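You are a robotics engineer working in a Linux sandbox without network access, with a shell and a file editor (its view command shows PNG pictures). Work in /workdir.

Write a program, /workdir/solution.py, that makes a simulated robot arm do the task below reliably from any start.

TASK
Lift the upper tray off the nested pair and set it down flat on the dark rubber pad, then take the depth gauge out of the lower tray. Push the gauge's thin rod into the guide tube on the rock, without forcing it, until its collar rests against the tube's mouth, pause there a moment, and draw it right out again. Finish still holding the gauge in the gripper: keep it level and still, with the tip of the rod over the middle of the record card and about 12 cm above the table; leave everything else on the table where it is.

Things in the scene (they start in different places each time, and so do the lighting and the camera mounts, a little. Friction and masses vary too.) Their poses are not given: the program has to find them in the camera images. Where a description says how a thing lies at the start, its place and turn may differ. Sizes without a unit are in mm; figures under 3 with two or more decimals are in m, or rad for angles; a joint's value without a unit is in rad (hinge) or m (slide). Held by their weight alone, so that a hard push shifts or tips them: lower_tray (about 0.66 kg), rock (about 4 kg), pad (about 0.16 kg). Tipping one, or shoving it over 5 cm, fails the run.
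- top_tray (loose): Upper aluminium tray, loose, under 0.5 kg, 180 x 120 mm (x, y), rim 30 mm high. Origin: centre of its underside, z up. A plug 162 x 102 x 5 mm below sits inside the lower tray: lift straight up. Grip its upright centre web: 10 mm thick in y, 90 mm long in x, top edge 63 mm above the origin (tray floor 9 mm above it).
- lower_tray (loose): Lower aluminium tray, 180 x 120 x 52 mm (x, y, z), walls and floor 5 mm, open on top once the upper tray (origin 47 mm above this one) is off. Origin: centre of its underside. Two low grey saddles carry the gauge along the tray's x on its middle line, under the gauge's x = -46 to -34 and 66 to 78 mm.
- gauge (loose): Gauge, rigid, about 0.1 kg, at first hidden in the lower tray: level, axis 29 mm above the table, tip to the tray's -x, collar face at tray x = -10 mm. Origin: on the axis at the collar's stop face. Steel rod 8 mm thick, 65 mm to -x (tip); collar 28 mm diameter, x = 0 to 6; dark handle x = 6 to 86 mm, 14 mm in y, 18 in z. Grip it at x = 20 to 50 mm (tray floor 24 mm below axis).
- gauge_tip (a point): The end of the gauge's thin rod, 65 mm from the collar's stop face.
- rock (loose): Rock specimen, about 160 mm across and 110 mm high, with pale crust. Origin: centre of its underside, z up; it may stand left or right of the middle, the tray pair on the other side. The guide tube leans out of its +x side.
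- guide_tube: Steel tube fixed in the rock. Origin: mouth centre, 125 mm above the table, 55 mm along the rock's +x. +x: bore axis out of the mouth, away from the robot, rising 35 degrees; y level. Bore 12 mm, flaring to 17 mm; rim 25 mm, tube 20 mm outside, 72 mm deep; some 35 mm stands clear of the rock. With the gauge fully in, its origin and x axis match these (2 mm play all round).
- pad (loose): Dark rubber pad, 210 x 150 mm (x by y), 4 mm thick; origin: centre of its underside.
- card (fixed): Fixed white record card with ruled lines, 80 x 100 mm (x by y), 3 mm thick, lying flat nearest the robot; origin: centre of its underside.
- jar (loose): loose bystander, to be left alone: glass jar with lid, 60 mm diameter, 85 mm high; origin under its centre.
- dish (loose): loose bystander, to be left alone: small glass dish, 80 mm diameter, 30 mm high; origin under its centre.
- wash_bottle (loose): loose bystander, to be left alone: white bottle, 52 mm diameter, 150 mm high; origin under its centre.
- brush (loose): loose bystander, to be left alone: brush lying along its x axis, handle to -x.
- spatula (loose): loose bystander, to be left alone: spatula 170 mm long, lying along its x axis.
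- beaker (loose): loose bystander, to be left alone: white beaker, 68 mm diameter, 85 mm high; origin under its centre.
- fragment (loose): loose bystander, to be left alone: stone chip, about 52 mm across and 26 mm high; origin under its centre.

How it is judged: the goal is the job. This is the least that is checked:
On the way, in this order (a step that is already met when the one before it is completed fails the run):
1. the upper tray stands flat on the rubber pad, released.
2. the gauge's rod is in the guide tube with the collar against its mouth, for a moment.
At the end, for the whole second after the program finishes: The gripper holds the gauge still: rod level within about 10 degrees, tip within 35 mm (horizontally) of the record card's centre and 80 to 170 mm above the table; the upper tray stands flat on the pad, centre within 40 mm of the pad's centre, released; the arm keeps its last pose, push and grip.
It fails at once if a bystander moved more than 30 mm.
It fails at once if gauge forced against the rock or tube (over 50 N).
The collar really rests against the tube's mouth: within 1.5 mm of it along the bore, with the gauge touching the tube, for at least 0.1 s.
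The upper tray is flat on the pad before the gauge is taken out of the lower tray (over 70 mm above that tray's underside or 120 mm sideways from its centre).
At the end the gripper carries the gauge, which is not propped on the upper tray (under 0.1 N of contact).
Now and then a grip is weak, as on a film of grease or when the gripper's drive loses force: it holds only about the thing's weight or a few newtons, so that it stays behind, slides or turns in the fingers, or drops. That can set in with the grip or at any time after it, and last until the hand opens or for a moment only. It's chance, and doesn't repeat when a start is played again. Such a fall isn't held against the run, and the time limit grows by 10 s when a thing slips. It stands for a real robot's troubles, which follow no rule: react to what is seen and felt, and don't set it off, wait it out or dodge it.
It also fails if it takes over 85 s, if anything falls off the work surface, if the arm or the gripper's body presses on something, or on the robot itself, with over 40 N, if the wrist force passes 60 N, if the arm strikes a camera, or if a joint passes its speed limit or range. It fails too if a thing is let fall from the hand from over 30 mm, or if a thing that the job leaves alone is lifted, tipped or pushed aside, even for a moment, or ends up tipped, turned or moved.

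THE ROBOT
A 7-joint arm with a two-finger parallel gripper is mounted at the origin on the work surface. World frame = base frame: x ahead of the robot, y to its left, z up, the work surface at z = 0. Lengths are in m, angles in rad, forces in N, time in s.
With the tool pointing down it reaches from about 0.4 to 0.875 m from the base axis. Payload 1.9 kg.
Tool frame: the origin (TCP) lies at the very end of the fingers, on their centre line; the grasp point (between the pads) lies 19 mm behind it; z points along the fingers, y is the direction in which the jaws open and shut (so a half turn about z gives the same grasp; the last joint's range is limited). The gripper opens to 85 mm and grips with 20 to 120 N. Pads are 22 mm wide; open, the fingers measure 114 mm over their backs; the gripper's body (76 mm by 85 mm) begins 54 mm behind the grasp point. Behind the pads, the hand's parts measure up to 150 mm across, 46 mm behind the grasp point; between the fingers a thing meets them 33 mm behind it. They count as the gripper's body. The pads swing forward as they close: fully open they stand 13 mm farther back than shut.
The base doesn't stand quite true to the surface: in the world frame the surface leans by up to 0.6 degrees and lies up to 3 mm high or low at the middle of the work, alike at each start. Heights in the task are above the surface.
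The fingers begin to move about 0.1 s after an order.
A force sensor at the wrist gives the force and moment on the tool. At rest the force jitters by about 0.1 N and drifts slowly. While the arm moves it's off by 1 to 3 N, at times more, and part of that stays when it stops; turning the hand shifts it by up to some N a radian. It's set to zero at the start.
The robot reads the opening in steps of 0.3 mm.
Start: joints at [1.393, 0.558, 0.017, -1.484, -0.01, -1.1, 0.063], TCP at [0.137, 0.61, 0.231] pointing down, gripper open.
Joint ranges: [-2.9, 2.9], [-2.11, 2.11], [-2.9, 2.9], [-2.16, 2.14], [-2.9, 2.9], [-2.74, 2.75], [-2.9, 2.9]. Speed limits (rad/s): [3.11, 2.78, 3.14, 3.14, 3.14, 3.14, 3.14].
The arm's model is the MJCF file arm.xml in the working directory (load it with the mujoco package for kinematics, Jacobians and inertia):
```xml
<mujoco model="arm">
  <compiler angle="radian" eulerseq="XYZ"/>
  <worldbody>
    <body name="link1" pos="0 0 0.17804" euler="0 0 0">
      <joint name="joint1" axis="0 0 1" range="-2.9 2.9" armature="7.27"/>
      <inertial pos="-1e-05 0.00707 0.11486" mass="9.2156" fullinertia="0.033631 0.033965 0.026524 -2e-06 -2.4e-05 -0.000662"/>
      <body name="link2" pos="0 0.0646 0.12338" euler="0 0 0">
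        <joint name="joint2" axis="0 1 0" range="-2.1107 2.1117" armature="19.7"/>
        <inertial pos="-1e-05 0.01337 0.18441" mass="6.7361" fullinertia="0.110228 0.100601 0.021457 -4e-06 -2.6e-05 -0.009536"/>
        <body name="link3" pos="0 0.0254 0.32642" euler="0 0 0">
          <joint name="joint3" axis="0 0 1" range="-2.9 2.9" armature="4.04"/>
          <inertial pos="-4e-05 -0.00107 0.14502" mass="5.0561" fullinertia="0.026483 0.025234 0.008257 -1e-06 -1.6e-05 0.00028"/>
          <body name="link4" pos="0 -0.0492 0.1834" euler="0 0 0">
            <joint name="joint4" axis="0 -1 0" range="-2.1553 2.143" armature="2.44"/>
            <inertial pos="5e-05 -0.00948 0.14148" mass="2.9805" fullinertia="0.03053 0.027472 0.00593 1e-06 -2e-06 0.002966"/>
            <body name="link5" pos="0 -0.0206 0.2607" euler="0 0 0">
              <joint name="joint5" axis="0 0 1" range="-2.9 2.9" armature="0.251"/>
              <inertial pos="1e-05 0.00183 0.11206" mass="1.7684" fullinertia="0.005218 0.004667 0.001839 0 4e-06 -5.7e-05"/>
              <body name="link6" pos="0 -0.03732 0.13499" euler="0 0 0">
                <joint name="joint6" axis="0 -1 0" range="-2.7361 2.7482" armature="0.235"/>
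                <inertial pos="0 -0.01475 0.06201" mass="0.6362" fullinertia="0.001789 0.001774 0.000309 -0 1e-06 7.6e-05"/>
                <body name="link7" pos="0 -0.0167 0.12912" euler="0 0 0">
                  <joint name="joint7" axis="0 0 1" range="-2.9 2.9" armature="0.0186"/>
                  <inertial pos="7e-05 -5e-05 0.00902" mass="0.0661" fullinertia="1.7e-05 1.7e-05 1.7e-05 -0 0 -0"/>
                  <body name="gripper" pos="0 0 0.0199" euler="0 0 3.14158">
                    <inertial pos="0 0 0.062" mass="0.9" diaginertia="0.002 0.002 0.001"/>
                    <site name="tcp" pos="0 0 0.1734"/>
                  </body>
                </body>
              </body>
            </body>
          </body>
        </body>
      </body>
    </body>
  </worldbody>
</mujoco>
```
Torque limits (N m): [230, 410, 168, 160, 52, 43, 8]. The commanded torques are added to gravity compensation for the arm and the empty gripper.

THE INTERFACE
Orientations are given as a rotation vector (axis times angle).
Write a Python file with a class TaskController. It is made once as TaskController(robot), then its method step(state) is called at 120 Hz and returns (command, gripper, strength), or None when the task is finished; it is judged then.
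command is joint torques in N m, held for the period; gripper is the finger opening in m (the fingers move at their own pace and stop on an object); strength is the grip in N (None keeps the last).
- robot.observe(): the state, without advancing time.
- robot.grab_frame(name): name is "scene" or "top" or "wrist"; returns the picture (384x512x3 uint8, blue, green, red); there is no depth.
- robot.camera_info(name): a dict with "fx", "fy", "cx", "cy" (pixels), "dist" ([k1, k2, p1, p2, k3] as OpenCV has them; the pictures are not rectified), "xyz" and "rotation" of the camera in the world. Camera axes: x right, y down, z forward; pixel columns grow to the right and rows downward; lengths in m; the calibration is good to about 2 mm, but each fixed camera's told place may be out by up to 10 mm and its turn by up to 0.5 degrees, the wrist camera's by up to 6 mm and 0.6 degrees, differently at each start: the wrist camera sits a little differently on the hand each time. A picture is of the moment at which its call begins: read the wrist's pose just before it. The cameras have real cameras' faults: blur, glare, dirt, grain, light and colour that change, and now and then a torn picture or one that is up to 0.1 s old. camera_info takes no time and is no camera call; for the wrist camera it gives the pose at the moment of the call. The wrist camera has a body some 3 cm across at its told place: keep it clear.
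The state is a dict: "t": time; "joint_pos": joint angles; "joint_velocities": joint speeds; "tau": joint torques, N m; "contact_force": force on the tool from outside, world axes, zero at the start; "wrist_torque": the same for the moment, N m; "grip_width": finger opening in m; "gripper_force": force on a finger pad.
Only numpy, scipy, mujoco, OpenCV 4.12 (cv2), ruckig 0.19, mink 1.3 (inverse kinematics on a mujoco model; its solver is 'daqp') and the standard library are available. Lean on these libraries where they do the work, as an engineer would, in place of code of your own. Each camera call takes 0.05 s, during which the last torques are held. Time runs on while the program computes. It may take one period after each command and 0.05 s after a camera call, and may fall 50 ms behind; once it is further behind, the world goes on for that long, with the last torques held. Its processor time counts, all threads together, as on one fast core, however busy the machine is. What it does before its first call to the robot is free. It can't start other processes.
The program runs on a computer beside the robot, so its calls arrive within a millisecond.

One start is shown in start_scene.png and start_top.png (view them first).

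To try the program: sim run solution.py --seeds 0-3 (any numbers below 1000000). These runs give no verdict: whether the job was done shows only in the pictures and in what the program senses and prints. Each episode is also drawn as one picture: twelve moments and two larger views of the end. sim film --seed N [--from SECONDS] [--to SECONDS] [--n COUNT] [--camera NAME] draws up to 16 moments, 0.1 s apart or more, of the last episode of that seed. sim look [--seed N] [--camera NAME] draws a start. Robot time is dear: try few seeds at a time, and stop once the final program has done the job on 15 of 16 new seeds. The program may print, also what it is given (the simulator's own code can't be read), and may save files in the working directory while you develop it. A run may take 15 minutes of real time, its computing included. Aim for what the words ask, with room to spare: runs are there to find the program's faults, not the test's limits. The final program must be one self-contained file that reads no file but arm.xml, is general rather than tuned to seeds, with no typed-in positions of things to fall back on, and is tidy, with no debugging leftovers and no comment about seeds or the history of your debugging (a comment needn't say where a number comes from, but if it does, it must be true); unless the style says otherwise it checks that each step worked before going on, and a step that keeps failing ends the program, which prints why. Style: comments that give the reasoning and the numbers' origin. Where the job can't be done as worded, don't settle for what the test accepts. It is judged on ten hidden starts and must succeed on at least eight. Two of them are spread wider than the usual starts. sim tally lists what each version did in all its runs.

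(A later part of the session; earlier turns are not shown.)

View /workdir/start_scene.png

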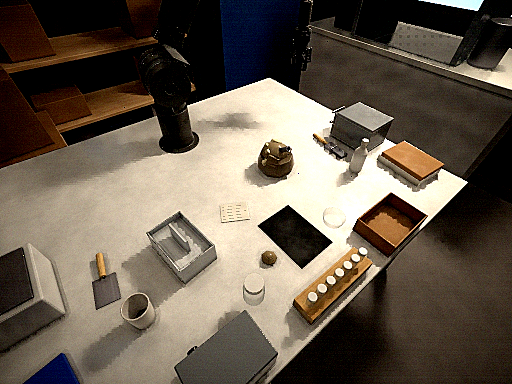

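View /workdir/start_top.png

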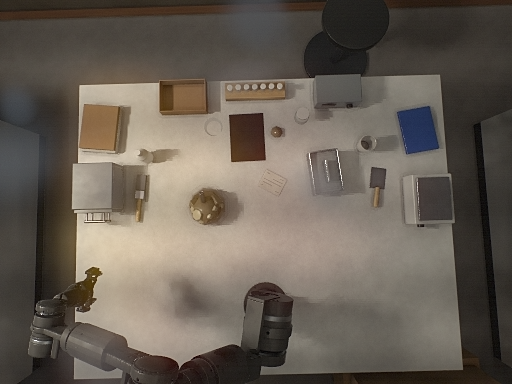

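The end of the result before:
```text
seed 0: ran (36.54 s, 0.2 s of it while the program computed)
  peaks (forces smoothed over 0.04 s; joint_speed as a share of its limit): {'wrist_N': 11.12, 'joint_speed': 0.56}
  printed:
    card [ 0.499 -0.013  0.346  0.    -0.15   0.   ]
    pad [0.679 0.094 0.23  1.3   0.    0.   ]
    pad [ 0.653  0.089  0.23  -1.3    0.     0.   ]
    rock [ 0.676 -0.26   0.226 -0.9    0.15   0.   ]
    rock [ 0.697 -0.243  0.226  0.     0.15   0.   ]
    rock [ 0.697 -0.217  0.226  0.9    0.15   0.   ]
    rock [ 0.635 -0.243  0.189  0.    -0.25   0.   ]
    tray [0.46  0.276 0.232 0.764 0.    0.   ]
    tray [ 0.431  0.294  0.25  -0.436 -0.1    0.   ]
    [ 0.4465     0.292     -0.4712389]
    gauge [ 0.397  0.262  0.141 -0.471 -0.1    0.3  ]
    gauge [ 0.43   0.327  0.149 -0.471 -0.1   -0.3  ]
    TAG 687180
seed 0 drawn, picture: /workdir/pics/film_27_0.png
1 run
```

```bash
cd /workdir; python -c "import matplotlib; print(matplotlib.__version__)"; cat > dev/show.py <<'E'
import pickle,sys,cv2,numpy as np
L,V=pickle.load(open(sys.argv[1],'rb'))
im=[v[2] for v in V[::2]]
while len(im)%4: im.append(im[0]*0)
cv2.imwrite('m.png',np.vstack([np.hstack(im[i:i+4]) for i in range(0,len(im),4)]))
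L=np.array(L); np.set_printoptions(linewidth=220,suppress=True,precision=2)
if len(sys.argv)>2:
  for r in L[::36]: print('%.2f'%r[0],(r[1:8]-r[8:15])*1e3,r[29:32],r[32:35],r[35]*1e3,round(r[36]))
  for j in range(7):
    v=L[:,15+j]; m=abs(v)>.03; print(j,np.linalg.lstsq(np.c_[np.sign(v),v,v*0+1][m],L[m,22+j])[0])
E
python dev/show.py data/p2_687180.pkl 1
```

View /workdir/m.png

```text
0.00 [0. 0. 0. 0. 0. 0. 0.] [0. 0. 0.] [-0.   -0.   -0.01] 85.272 0
0.60 [-1.29 -0.97 -1.92 -5.26  2.43  4.67 -2.51] [-3.26  0.87 -0.4 ] [0.06 0.11 0.01] 85.008 0
0.90 [-1.09 -0.45  0.   -1.39  7.36  3.19 -9.26] [-1.95 -0.74 -1.08] [0.08 0.01 0.  ] 85.008 0
1.20 [ -0.62  -0.12   0.17  -0.12   6.24  -0.1  -12.5 ] [ 4.65  2.49 -0.93] [-0.02 -0.07 -0.01] 85.008 0
1.50 [ 0.4   0.14 -0.07  0.66  0.86 -1.59 -4.96] [2.62 0.15 0.2 ] [-0.12  0.02 -0.03] 85.008 0
1.80 [ 1.18  0.34 -0.19  0.71 -3.08 -7.01  1.93] [-0.06 -1.29 -0.12] [-0.1   0.09 -0.04] 85.008 0
2.10 [ 1.04  0.23 -0.23  0.62 -3.22 -5.23  1.9 ] [ 0.93 -0.99  0.32] [-0.03  0.08 -0.03] 85.008 0
2.50 [ 1.03  0.43 -0.23  0.76 -3.18 -0.49  1.37] [ 0.93 -1.04  0.04] [-0.04  0.05  0.  ] 85.008 0
2.80 [  2.11   1.09   1.02   7.17   8.34  -2.04 -10.53] [ 1.53 -1.42 -1.51] [-0.08  0.11 -0.01] 85.008 0
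3.10 [ 0.29  0.36  2.3   1.47 -0.3  -1.79 -8.19] [2.41 1.48 1.31] [-0.07  0.03 -0.02] 85.008 0
3.40 [  0.3    0.03   0.71  -0.01 -18.02  -0.38   3.07] [-0.4  -1.41  1.14] [-0.01 -0.02  0.02] 85.008 0
3.70 [-0.18 -0.29  0.7  -1.24 -9.94  0.6   9.76] [ 0.24 -0.31  0.11] [ 0.02 -0.03 -0.01] 85.008 0
4.00 [-0.13 -0.27 -0.25 -1.1   0.17  0.77  8.85] [-0.44  0.26 -0.01] [ 0.02  0.01 -0.  ] 85.008 0
4.40 [-0.13 -0.27 -0.27 -1.15  0.32  0.77  9.01] [-0.26  0.21  0.08] [0.01 0.01 0.01] 85.008 0
4.70 [ 0.02 -1.12 -0.59 -2.7   0.53  1.5  47.19] [-0.35 -0.44  0.19] [ 0.   -0.   -0.01] 85.008 0
5.00 [ 0.55 -0.57 -1.69 -4.9   1.27  4.65 14.09] [ 1.31 -0.86  0.1 ] [-0.01  0.01  0.  ] 85.008 0
5.30 [ 0.22 -0.04 -1.94 -0.67  1.9  10.24  6.14] [ 1.61 -1.32 -0.59] [ 0.   -0.05 -0.01] 85.008 0
5.60 [-0.14 -0.04 -0.06 -0.05  2.15  1.22  3.94] [ 0.93 -0.5   0.75] [-0.03 -0.04 -0.03] 85.008 0
5.90 [-0.33 -0.02 -0.07 -0.03  2.18  0.07  0.04] [ 1.2  -3.73  1.32] [-0.06 -0.03 -0.01] 85.008 0
6.20 [-0.58 -0.01 -0.1   0.08  2.2  -0.   -4.  ] [ 0.34 -2.43  0.54] [-0.07 -0.04 -0.02] 85.008 0
6.50 [-0.71  0.05 -0.06  0.1   2.18  0.   -6.8 ] [-1.08 -2.86 -0.52] [-0.09  0.   -0.02] 85.008 0
6.80 [-0.78 -0.03  0.59  0.07  2.19 -0.05 -7.  ] [-0.14 -2.73 -0.22] [-0.07  0.   -0.02] 85.008 0
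7.10 [-0.79 -0.06  0.65  0.05  2.16 -0.01 -4.88] [ 0.09 -2.3  -0.01] [-0.1   0.01 -0.02] 85.008 0
7.50 [-0.13 -0.01  0.62  0.06  2.22  0.   -4.89] [ 0.24 -2.52 -0.1 ] [-0.08 -0.   -0.04] 85.008 0
7.80 [ -0.94   2.01   1.79  10.61  13.43 -16.04 -61.21] [0.7  0.43 0.4 ] [ 0.   -0.   -0.03] 85.008 0
8.10 [ -0.69   0.39   0.97   2.29   1.46  -5.57 -15.81] [ 0.5  -2.52  1.32] [-0.13 -0.06 -0.02] 85.008 0
8.40 [ 0.44  0.02 -0.02 -0.2  -1.79  0.26  7.96] [ 0.64 -4.57  1.84] [-0.25 -0.06 -0.02] 85.008 0
8.70 [ 0.68 -0.17 -0.11 -1.6  -4.34  1.79 11.89] [ 0.57 -2.21 -0.16] [-0.15 -0.09 -0.01] 85.008 0
9.05 [ 0.66 -0.18 -0.14 -1.54 -4.34  1.79 11.92] [ 0.49 -2.28 -0.33] [-0.15 -0.05 -0.02] 85.008 0
9.40 [  2.2    0.21  -0.15   1.63 -21.63  -2.24 -24.02] [-1.2  -2.08  1.43] [-0.14 -0.08 -0.03] 85.008 0
9.70 [ 0.24  0.04 -0.31 -0.19 -3.85  0.3  -7.99] [ 1.6  -0.83 -0.59] [-0.07 -0.13 -0.02] 85.008 0
10.00 [-0.14 -0.14 -0.32 -0.96  1.31  6.24 16.29] [ 0.87 -1.4  -0.22] [-0.07 -0.14 -0.  ] 85.008 0
10.30 [-0.15 -0.15 -0.3  -0.94  1.28  6.24 16.28] [ 0.85 -1.54 -0.12] [-0.06 -0.12 -0.  ] 85.008 0
10.70 [  0.2   -2.3   -0.38  -9.88  -2.58   3.6  -25.75] [ 2.64 -2.61  1.56] [-0.05 -0.13 -0.  ] 85.008 0
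11.00 [  0.12  -0.39  -0.4   -1.94  -0.4    1.14 -12.04] [ 1.09 -1.02 -0.98] [ 0.06 -0.11  0.01] 85.008 0
11.30 [-0.09  0.17 -0.36  0.98  1.2  -1.01 15.69] [-0.04 -0.58 -0.03] [ 0.06 -0.08  0.  ] 85.008 0
11.60 [-0.04  0.16 -0.36  1.04  1.15 -1.07 16.23] [ 0.26 -0.29 -0.34] [ 0.08 -0.07  0.  ] 85.008 0
12.00 [-3.37 -0.36 -0.71 -1.24 30.29  2.38 49.56] [ 1.76 -1.82 -0.85] [ 0.03 -0.11 -0.  ] 85.008 0
12.30 [-0.41 -0.27 -1.2  -2.74  8.43  3.96 16.82] [ 0.35 -0.56 -0.51] [-0.06  0.02 -0.01] 85.008 0
12.60 [ 0.36  0.33  0.03  2.12 -2.91 -2.7  -8.71] [ 0.77 -0.18  0.72] [-0.05  0.15 -0.03] 85.008 0
12.90 [  0.33   0.37  -0.02   2.81  -2.68  -4.25 -12.4 ] [ 1.22 -1.01  0.41] [-0.03  0.12 -0.03] 85.008 0
13.30 [ 3.31 -0.08  0.17  1.24 -4.48 -5.79 -9.48] [ 1.67 -2.74 -0.63] [-0.12  0.18 -0.05] 85.008 0
13.60 [  1.47  -0.17   0.91  -1.98 -26.47  -5.82  19.02] [ 1.02 -1.17 -3.08] [-0.14  0.09 -0.04] 85.008 0
13.90 [ 0.48 -0.02  1.36 -0.43 -3.11 -1.05  2.39] [-0.46 -2.97  0.93] [-0.03  0.01 -0.02] 85.008 0
14.20 [-0.44  0.06  1.53  0.35  0.39  0.21 -1.83] [0.1  1.56 0.55] [ 0.07  0.03 -0.  ] 85.008 0
14.50 [-1.01  0.08  0.23  0.4   0.82  0.8  -2.22] [0.45 0.93 0.66] [0.05 0.02 0.  ] 85.008 0
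14.80 [-0.89  0.05  0.04  0.29  0.83  0.63 -1.96] [ 0.64 -0.46 -0.23] [-0.02 -0.01  0.  ] 85.008 0
15.20 [-0.65 -0.06  0.02 -0.13  0.96  1.01  3.04] [ 0.71 -0.53 -0.23] [-0.02 -0.03 -0.  ] 85.008 0
15.50 [ 0.83 -0.06 -0.86 -0.58  1.13 13.02  9.21] [ 1.1  -1.17  1.06] [-0.03 -0.03  0.  ] 85.008 0
15.80 [ 0.34 -0.03 -1.42 -0.16 -1.54  2.11  9.42] [ 1.76 -0.16  0.19] [-0.06 -0.01 -0.02] 85.008 0
16.10 [ 0.22  0.02 -1.4   0.29  0.04 -1.02 -1.31] [ 1.79 -1.76 -0.12] [-0.05  0.01 -0.03] 85.008 0
16.40 [ -0.05   0.09  -0.6    0.7    0.66 -12.74 -11.73] [ 0.47 -2.12  0.43] [-0.01  0.   -0.02] 85.008 0
16.70 [ -0.12   0.07   0.01   0.86   0.71  -1.82 -11.08] [ 0.72 -1.49 -0.02] [-0.03  0.02 -0.03] 85.008 0
17.10 [ -0.37   0.47   0.07   0.74   0.93   0.07 -11.3 ] [ 1.11 -1.67  0.11] [-0.03  0.02 -0.03] 85.008 0
17.40 [ -2.09   0.84   0.9   -0.74  29.16  11.14 -45.46] [ 0.16 -1.62 -0.89] [-0.07  0.   -0.02] 85.008 0
17.70 [ 0.01  0.05  0.95  0.36  0.48 -0.57 -1.28] [ 0.24 -1.78  0.25] [-0.05 -0.02 -0.02] 85.008 0
18.00 [ 0.23 -0.05  0.78 -0.26 -1.25  0.62  2.42] [-0.33 -0.74 -0.24] [-0.06 -0.03 -0.02] 58.608000000000004 0
18.30 [ 0.26  0.08  0.75  0.05 -1.22 -0.14  2.42] [ 1.85 -1.97 -0.09] [-0.07 -0.05 -0.01] 49.896 0
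18.60 [ 0.28 -0.27  0.79  0.23 -1.28 -1.04  2.46] [ 0.89 -1.8   0.38] [-0.07 -0.03 -0.01] 49.896 0
18.90 [ 0.25 -0.2  -0.34  0.32 -1.3  -1.35  2.48] [ 0.72 -1.7   0.41] [ 0.05 -0.12 -0.01] 10.56 1
19.20 [ 0.26 -0.08 -0.32  0.15 -1.18 -1.32  2.43] [ 1.71 -1.51 11.28] [-0.4  0.1  0. ] 9.24 60
19.50 [ 0.22 -0.08 -0.31  0.14 -1.13 -1.32  2.45] [ 1.59 -1.44 11.27] [-0.41  0.09 -0.  ] 9.24 60
19.80 [ 0.29 -0.11 -0.29  0.18 -1.18 -1.3   2.4 ] [ 1.66 -1.28 11.26] [-0.4  0.1 -0. ] 9.24 60
20.20 [  0.28  -1.43  -0.36   5.52  -1.24 -13.28   2.43] [ 1.06 -1.99 -3.44] [-0.02 -0.06 -0.01] 9.24 58
20.50 [ 0.23 -0.09 -0.29  2.7  -1.25 -2.78  2.45] [-0.25 -2.33 -3.18] [-0.04 -0.01 -0.01] 9.24 58
20.80 [ 0.24  0.1  -0.33 -0.09 -1.29  0.84  2.43] [ 0.94 -1.75 -3.34] [-0.05 -0.02 -0.03] 9.24 58
21.20 [ 0.26  0.18 -0.34 -0.09 -1.26  0.82  2.42] [ 0.91 -1.61 -3.36] [-0.07 -0.02 -0.01] 9.24 58
21.50 [ -2.45   1.47  -0.06   1.12  -1.59  -1.29 -34.49] [-0.84 -0.54 -4.48] [ 0.04  0.13 -0.02] 9.24 58
21.80 [ -0.63   0.23   0.3    1.01  -1.76  -1.59 -11.89] [ 1.62  0.05 -3.12] [-0.   -0.1  -0.02] 9.24 58
22.10 [ 0.42 -0.13  0.45 -0.97 -1.74  0.82 10.23] [ 2.46 -3.93 -1.74] [-0.2  -0.13 -0.03] 9.24 58
22.40 [ 0.72 -0.13  0.35 -1.71 -1.84  2.17 14.05] [ 0.73 -0.72 -3.32] [-0.03 -0.02 -0.01] 9.24 58
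22.70 [ 0.92 -0.24 -0.1  -8.89 -1.54 16.6  13.85] [ 1.02 -0.69 -1.82] [-0.04 -0.05 -0.03] 9.24 58
23.00 [ 1.08  0.05 -0.34 -1.11 -1.31  1.99 13.7 ] [-0.73 -1.04 -3.4 ] [-0.05 -0.02 -0.02] 9.24 58
23.30 [ 0.65  0.04 -0.34 -0.   -1.29 -0.06 13.66] [ 0.97 -1.32 -2.3 ] [-0.06 -0.04 -0.02] 9.24 58
23.60 [ 0.14 -0.   -0.37  0.07 -1.29 -0.42 13.66] [ 1.71 -1.17 -3.31] [-0.04 -0.02 -0.01] 9.24 58
23.90 [ 0.11 -0.1  -0.34  0.08 -1.3  -0.38 -2.04] [ 1.12 -1.1  -3.24] [-0.05 -0.02 -0.02] 9.24 58
24.30 [ 0.11 -0.08 -0.37  0.04 -1.28 -0.39 -2.11] [ 1.12 -1.21 -3.32] [-0.06 -0.03 -0.02] 9.24 58
24.60 [ 0.07 -0.03 -0.32  0.03 -1.29 -0.37 -2.12] [ 1.05 -1.11  0.3 ] [-0.01 -0.04 -0.02] 46.2 0
24.90 [-0.15 -0.05 -0.34  0.03 -1.3  -0.36 -2.1 ] [ 0.93 -1.16  0.14] [-0.04 -0.05 -0.01] 84.744 0
25.20 [ -0.19  -1.15  -0.38   8.97  -1.28 -18.48  -2.13] [ 1.47 -2.56 -0.18] [-0.04  0.01 -0.01] 85.008 0
25.50 [-0.21 -0.08 -0.3   2.02  0.17 -2.6  -2.12] [ 2.61 -1.49  0.43] [-0.01 -0.04 -0.02] 85.008 0
25.80 [-0.19  0.18 -0.28 -0.49  3.65  2.02 -2.09] [ 0.81 -1.19  0.15] [-0.05 -0.04 -0.01] 85.008 0
26.20 [-0.19  0.21 -0.32 -0.5   3.62  2.03 -2.1 ] [ 0.87 -1.17  0.1 ] [-0.04 -0.04 -0.01] 85.008 0
26.50 [ 0.78 -0.33  0.37 -3.    4.57  3.87 -0.13] [ 0.93 -1.03  0.22] [-0.03 -0.04 -0.01] 85.008 0
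26.80 [-0.07 -0.19  0.31 -4.63 10.02 11.64 11.3 ] [ 0.42 -1.34  0.16] [-0.03 -0.03 -0.02] 85.008 0
27.10 [-0.14 -0.07  0.21 -0.46  5.63  1.47  3.08] [ 2.54 -1.09 -0.18] [-0.04 -0.06 -0.  ] 85.008 0
27.40 [ 0.06 -0.08  0.13 -0.28  0.15  0.23  0.31] [ 0.96 -1.45  0.45] [-0.05 -0.05 -0.02] 85.008 0
27.70 [-0.02 -0.03  0.07 -0.22  0.01  0.29  0.52] [ 0.81 -1.24 -0.5 ] [-0.09 -0.03 -0.01] 85.008 0
28.00 [ 0.01 -0.02 -0.01 -0.17  0.02  0.25  0.37] [ 1.93 -1.3   0.38] [-0.09 -0.   -0.02] 85.008 0
28.30 [ 0.07 -0.01 -0.06 -0.08 -0.02  0.16  0.22] [ 0.44 -0.67  0.65] [-0.12  0.   -0.03] 85.008 0
28.60 [-0.01 -0.03  0.33 -0.   -0.15  0.09  0.16] [ 1.39 -2.06 -1.63] [-0.14  0.03 -0.02] 85.008 0
28.90 [ 0.2   0.04 -2.37  0.08  0.37 -0.04 -0.22] [ 0.92 -1.76  0.03] [-0.14  0.05 -0.04] 85.008 0
29.20 [-0.09  0.03  2.25  0.13 -0.47 -0.2  -0.15] [ 1.03 -3.95  0.22] [-0.2   0.07 -0.04] 85.008 0
29.50 [  0.7    2.01  -2.67   0.75   2.64  -0.34 -25.1 ] [ 0.04 -0.11  0.56] [-0.19  0.1  -0.03] 85.008 0
29.80 [  0.03   0.48  -0.29   0.3    0.81  -0.37 -33.05] [ 0.89 -0.85  0.04] [-0.18  0.11 -0.05] 85.008 0
30.10 [-0.29  0.07  0.39  2.23 -1.03 -1.21  0.5 ] [ 0.52 -2.24  0.84] [-0.18  0.12 -0.03] 85.008 0
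30.40 [-0.32 -0.06  0.42  4.18 -1.68 -3.18  2.49] [ 1.41 -1.81  0.07] [-0.21  0.11 -0.03] 85.008 0
30.70 [-0.2   0.01  0.24  1.74 -1.16 -3.52  1.68] [ 0.7  -1.46  0.31] [-0.17  0.12 -0.03] 85.008 0
31.10 [-0.24  0.03  0.2   0.16 -1.14 -3.47  1.68] [ 0.9  -1.77  0.47] [-0.19  0.11 -0.03] 85.008 0
31.40 [ -2.29  -1.07   5.12   0.18 -16.51  -3.08  18.42] [ 0.67 -2.3   0.51] [-0.21  0.09 -0.04] 85.008 0
31.70 [ -0.91  -0.74   1.32   0.35 -13.91  -2.23  38.  ] [ 0.89 -1.66  0.29] [-0.18  0.11 -0.03] 85.008 0
32.00 [-0.26 -0.06  0.55  0.12 -2.64 -2.33  5.52] [ 0.68 -1.93 -0.02] [-0.17  0.11 -0.02] 85.008 0
32.30 [-0.32 -0.03  0.56 -0.18 -1.12 -0.47  1.51] [ 1.55 -2.16 -0.57] [-0.15  0.09 -0.03] 85.008 0
32.60 [ 3.86  2.21 -2.12  0.69  4.04 -0.49 -7.71] [ 1.23 -3.66  0.82] [-0.17  0.04 -0.04] 85.008 0
32.90 [ 1.11  0.35 -2.55  0.3   1.26  0.03 -2.17] [ 1.77 -2.41  0.05] [-0.04  0.02 -0.02] 85.008 0
33.20 [ 0.05  0.04  0.03  0.    0.26  0.04 -0.78] [ 1.81 -1.4   0.24] [ 0.02 -0.01 -0.01] 85.008 0
33.50 [-0.06  0.06  0.59 -0.07  0.02  0.07 -0.49] [ 0.75 -0.91  0.44] [ 0.07 -0.03 -0.  ] 85.008 0
33.80 [-0.07 -0.05  0.74 -0.18 -0.06  0.21 -0.32] [ 2.12 -2.46  0.93] [ 0.08 -0.06 -0.02] 85.008 0
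34.10 [-0.07 -0.02  0.8  -0.28 -0.18  0.27 -0.22] [ 1.04 -1.92  0.67] [ 0.13 -0.06 -0.02] 85.008 0
34.40 [-0.11 -0.13  0.84 -0.26 -0.23  0.26 -0.15] [ 0.95 -2.13 -0.05] [ 0.14 -0.08 -0.01] 85.008 0
34.70 [-0.11 -0.06  0.8  -0.2  -0.4   0.1  -0.06] [ 0.96 -1.88  0.42] [ 0.14 -0.05 -0.02] 85.008 0
35.00 [-0.11 -0.03  0.82 -0.18 -0.41  0.07 -0.05] [ 0.94 -1.9   0.3 ] [ 0.14 -0.06 -0.01] 85.008 0
0 [14.52 12.99 -0.32]
1 [22.17 22.52 -0.31]
2 [ 8.72 15.69 -0.43]
3 [13.38 11.04 -0.21]
4 [3.61 3.25 0.15]
5 [ 1.75  1.5  -0.03]
6 [0.46 0.36 0.02]
Traceback (most recent call last):
  File "<string>", line 1, in <module>
    import matplotlib; print(matplotlib.__version__)
    ^^^^^^^^^^^^^^^^^
ModuleNotFoundError: No module named 'matplotlib'
```

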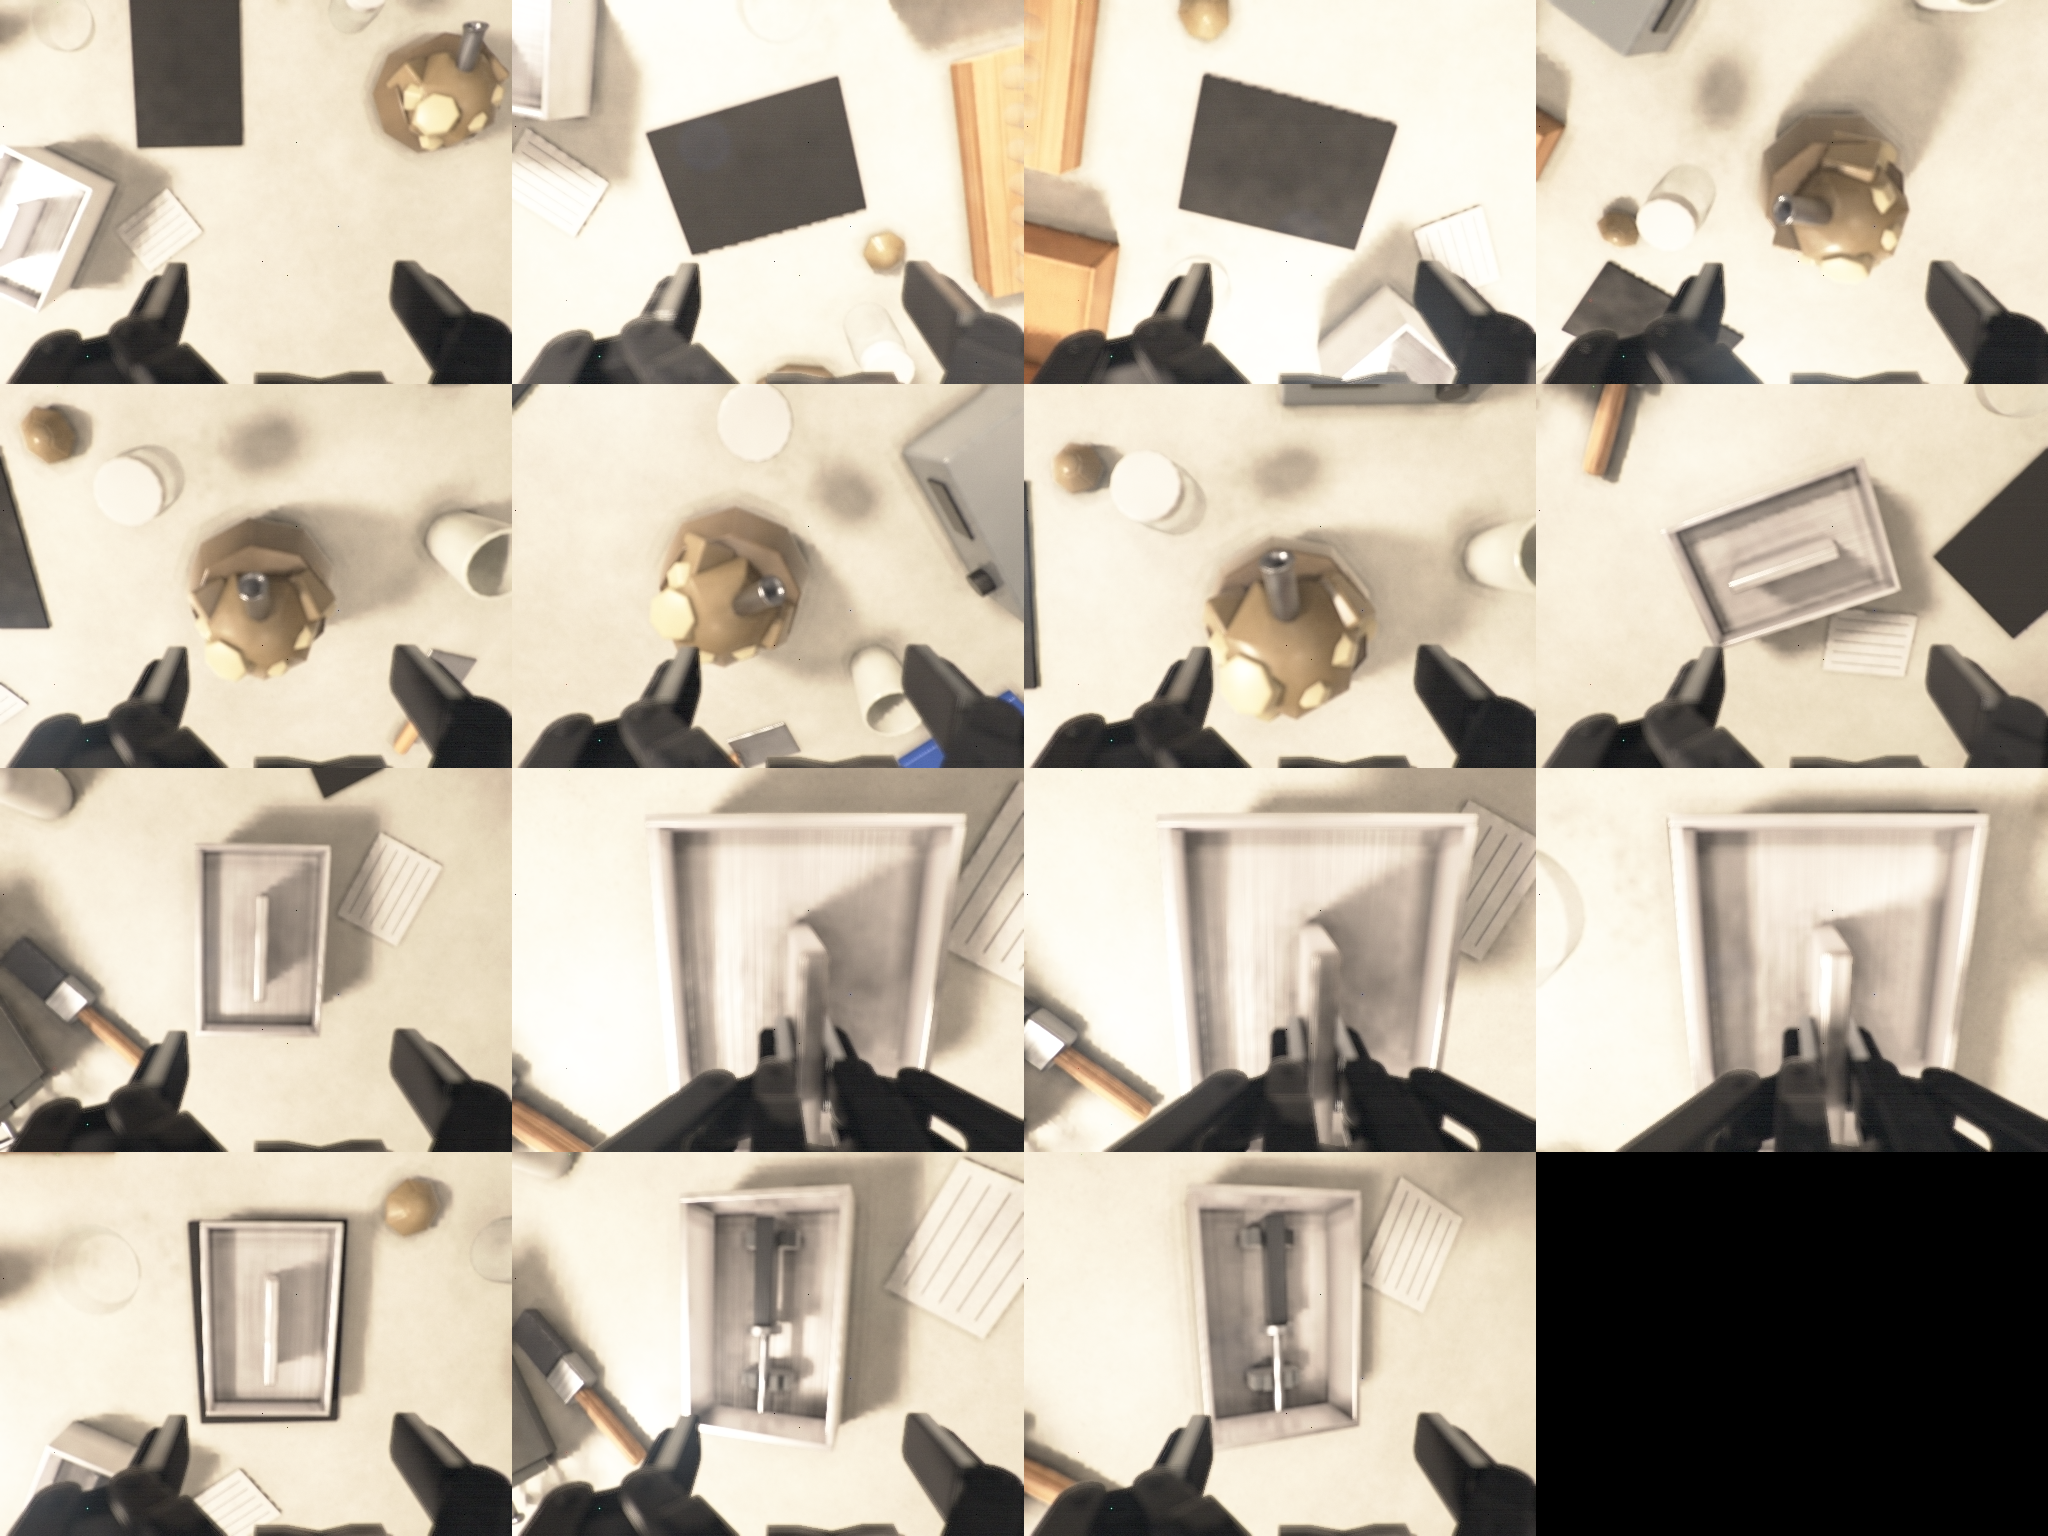

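```bash
cd /workdir; python - <<'E'
import pickle,cv2,numpy as np,mujoco
from scipy.spatial.transform import Rotation as Rot
L,V=pickle.load(open('data/p2_687180.pkl','rb'))
m=mujoco.MjModel.from_xml_path('arm.xml'); d=mujoco.MjData(m)
np.set_printoptions(linewidth=220,suppress=True,precision=2)
for n,c,im,q,t in V[::2]:
    d.qpos[:]=q; mujoco.mj_forward(m,d);R=d.site_xmat[0].reshape(3,3); p=d.site_xpos[0]
    print(n,R.T@(c['xyz']-p)*1e3,Rot.from_matrix(R.T@Rot.from_rotvec(c['rotation']).as_matrix()).as_rotvec()*1e3)
cs=[(3,260,210),(4,255,210),(5,255,210),(6,256,195),(13,250,150),(14,250,150)]
o=[cv2.resize(V[2*i][2][y-h:y+h,x-h:x+h],(600,600),interpolation=cv2.INTER_CUBIC) for i,x,y in cs for h in [50 if i<10 else 120]]
cv2.imwrite('m.png',np.vstack([np.hstack(o[:3]),np.hstack(o[3:])]))
L=np.array(L)
from scipy.signal import savgol_filter
vq=np.gradient(savgol_filter(L[:,8:15],9,2,axis=0),L[:,0],axis=0)
G=[]
for r in L:
    d.qpos[:]=r[8:15]; mujoco.mj_forward(m,d); G.append(d.qfrc_bias.copy())
G=np.array(G)
ed=[.003,.01,.02,.05,.1,.2,.4,.8,1.8]
for j in range(7):
    v=vq[:,j]; f=L[:,22+j]*np.sign(v); mm=abs(v)>.03
    print(j,np.array([np.median(f[(abs(v)>a)&(abs(v)<b)]) for a,b in zip(ed,ed[1:])]),np.linalg.lstsq(np.c_[v*0+1,abs(v),abs(G[:,j])][mm],f[mm],rcond=1e-6)[0])
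k=np.searchsorted(L[:,0],19.3); print(L[k:k+60,8:15].std(0)*1e3, L[k:k+60,29:35].std(0)*10)
k=np.searchsorted(L[:,0],23.2); print(L[k:k+60:2,29:32])
E
```

View /workdir/m.png

```text
card [  72.47  -13.43 -141.96] [-226.31 -226.37 1557.72]
pad [  72.45  -13.43 -141.96] [-226.31 -226.4  1557.71]
pad [  72.45  -13.42 -141.97] [-226.31 -226.32 1557.75]
rock [  72.46  -13.41 -141.95] [-226.36 -226.35 1557.75]
rock [  72.47  -13.43 -141.95] [-226.31 -226.34 1557.74]
rock [  72.47  -13.43 -141.96] [-226.26 -226.36 1557.74]
rock [  72.46  -13.41 -141.98] [-226.27 -226.35 1557.79]
tray [  72.48  -13.42 -141.99] [-226.22 -226.29 1557.77]
tray [  72.47  -13.42 -141.97] [-226.29 -226.37 1557.79]
held [  72.47  -13.4  -141.96] [-226.35 -226.29 1557.8 ]
held [  72.49  -13.43 -141.98] [-226.26 -226.32 1557.78]
held [  72.47  -13.42 -141.98] [-226.26 -226.32 1557.78]
placed [  72.45  -13.42 -141.94] [-226.37 -226.38 1557.73]
gauge [  72.47  -13.44 -141.99] [-226.26 -226.37 1557.75]
gauge [  72.46  -13.42 -141.97] [-226.32 -226.31 1557.76]
0 [14.05 14.32 14.52 14.94 15.97 18.   22.38 29.15] [14.35 13.24  0.  ]
1 [22.26 22.44 22.63 23.44 25.06 28.58 33.56   nan] [20.6  22.55  0.03]
2 [10.21 10.34 10.98 11.35 12.14 13.92 15.62   nan] [12.57  9.11 -0.44]
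3 [13.84 13.96 14.16 14.46 15.33 16.81 19.54 24.54] [13.31  9.31  0.05]
4 [4.24 4.26 4.29 4.37 4.47 4.71 5.19 5.9 ] [4.15 1.87 0.2 ]
5 [1.99 2.   2.01 2.06 2.13 2.28 2.43 3.06] [2.02 0.89 0.  ]
6 [0.56 0.56 0.57 0.58 0.6  0.63 0.72 0.92] [  0.57   0.26 -75.16]
[0.02 0.02 0.02 0.02 0.02 0.02 0.02] [0.53 0.51 0.68 0.1  0.1  0.09]
[[-0.41 -0.61 -3.14]
 [ 0.75 -1.1  -3.04]
 [ 0.6  -0.88 -3.15]
 [ 0.76 -1.23 -2.93]
 [ 0.24 -1.14 -2.99]
 [ 0.32 -1.84 -3.32]
 [ 0.97 -1.32 -2.3 ]
 [ 0.92 -0.94 -3.77]
 [ 1.01 -0.44 -3.21]
 [ 1.26 -0.72 -3.41]
 [ 1.52 -0.41 -2.96]
 [ 0.93 -1.15 -3.17]
 [ 0.83 -0.98 -3.16]
 [ 1.05 -0.68 -3.32]
 [ 1.   -0.99 -2.69]
 [ 0.41 -1.08 -3.16]
 [ 0.76 -1.86 -3.57]
 [ 1.18 -0.91 -3.44]
 [ 0.63 -0.03 -4.16]
 [ 0.91 -0.01 -3.89]
 [ 1.24 -0.27 -4.19]
 [ 1.61 -0.81 -3.58]
 [ 1.89 -1.1  -3.65]
 [ 1.76 -1.01 -3.39]
 [ 1.71 -1.17 -3.31]
 [ 1.24 -1.16 -3.54]
 [ 1.42 -0.98 -3.72]
 [ 0.58 -1.45 -3.84]
 [-0.02 -1.07 -3.69]
 [-0.41 -1.16 -3.31]]
numpy/_core/fromnumeric.py:3860: RuntimeWarning: Mean of empty slice.
  return _methods._mean(a, axis=axis, dtype=dtype,
numpy/_core/_methods.py:144: RuntimeWarning: invalid value encountered in scalar divide
  ret = ret.dtype.type(ret / rcount)
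```

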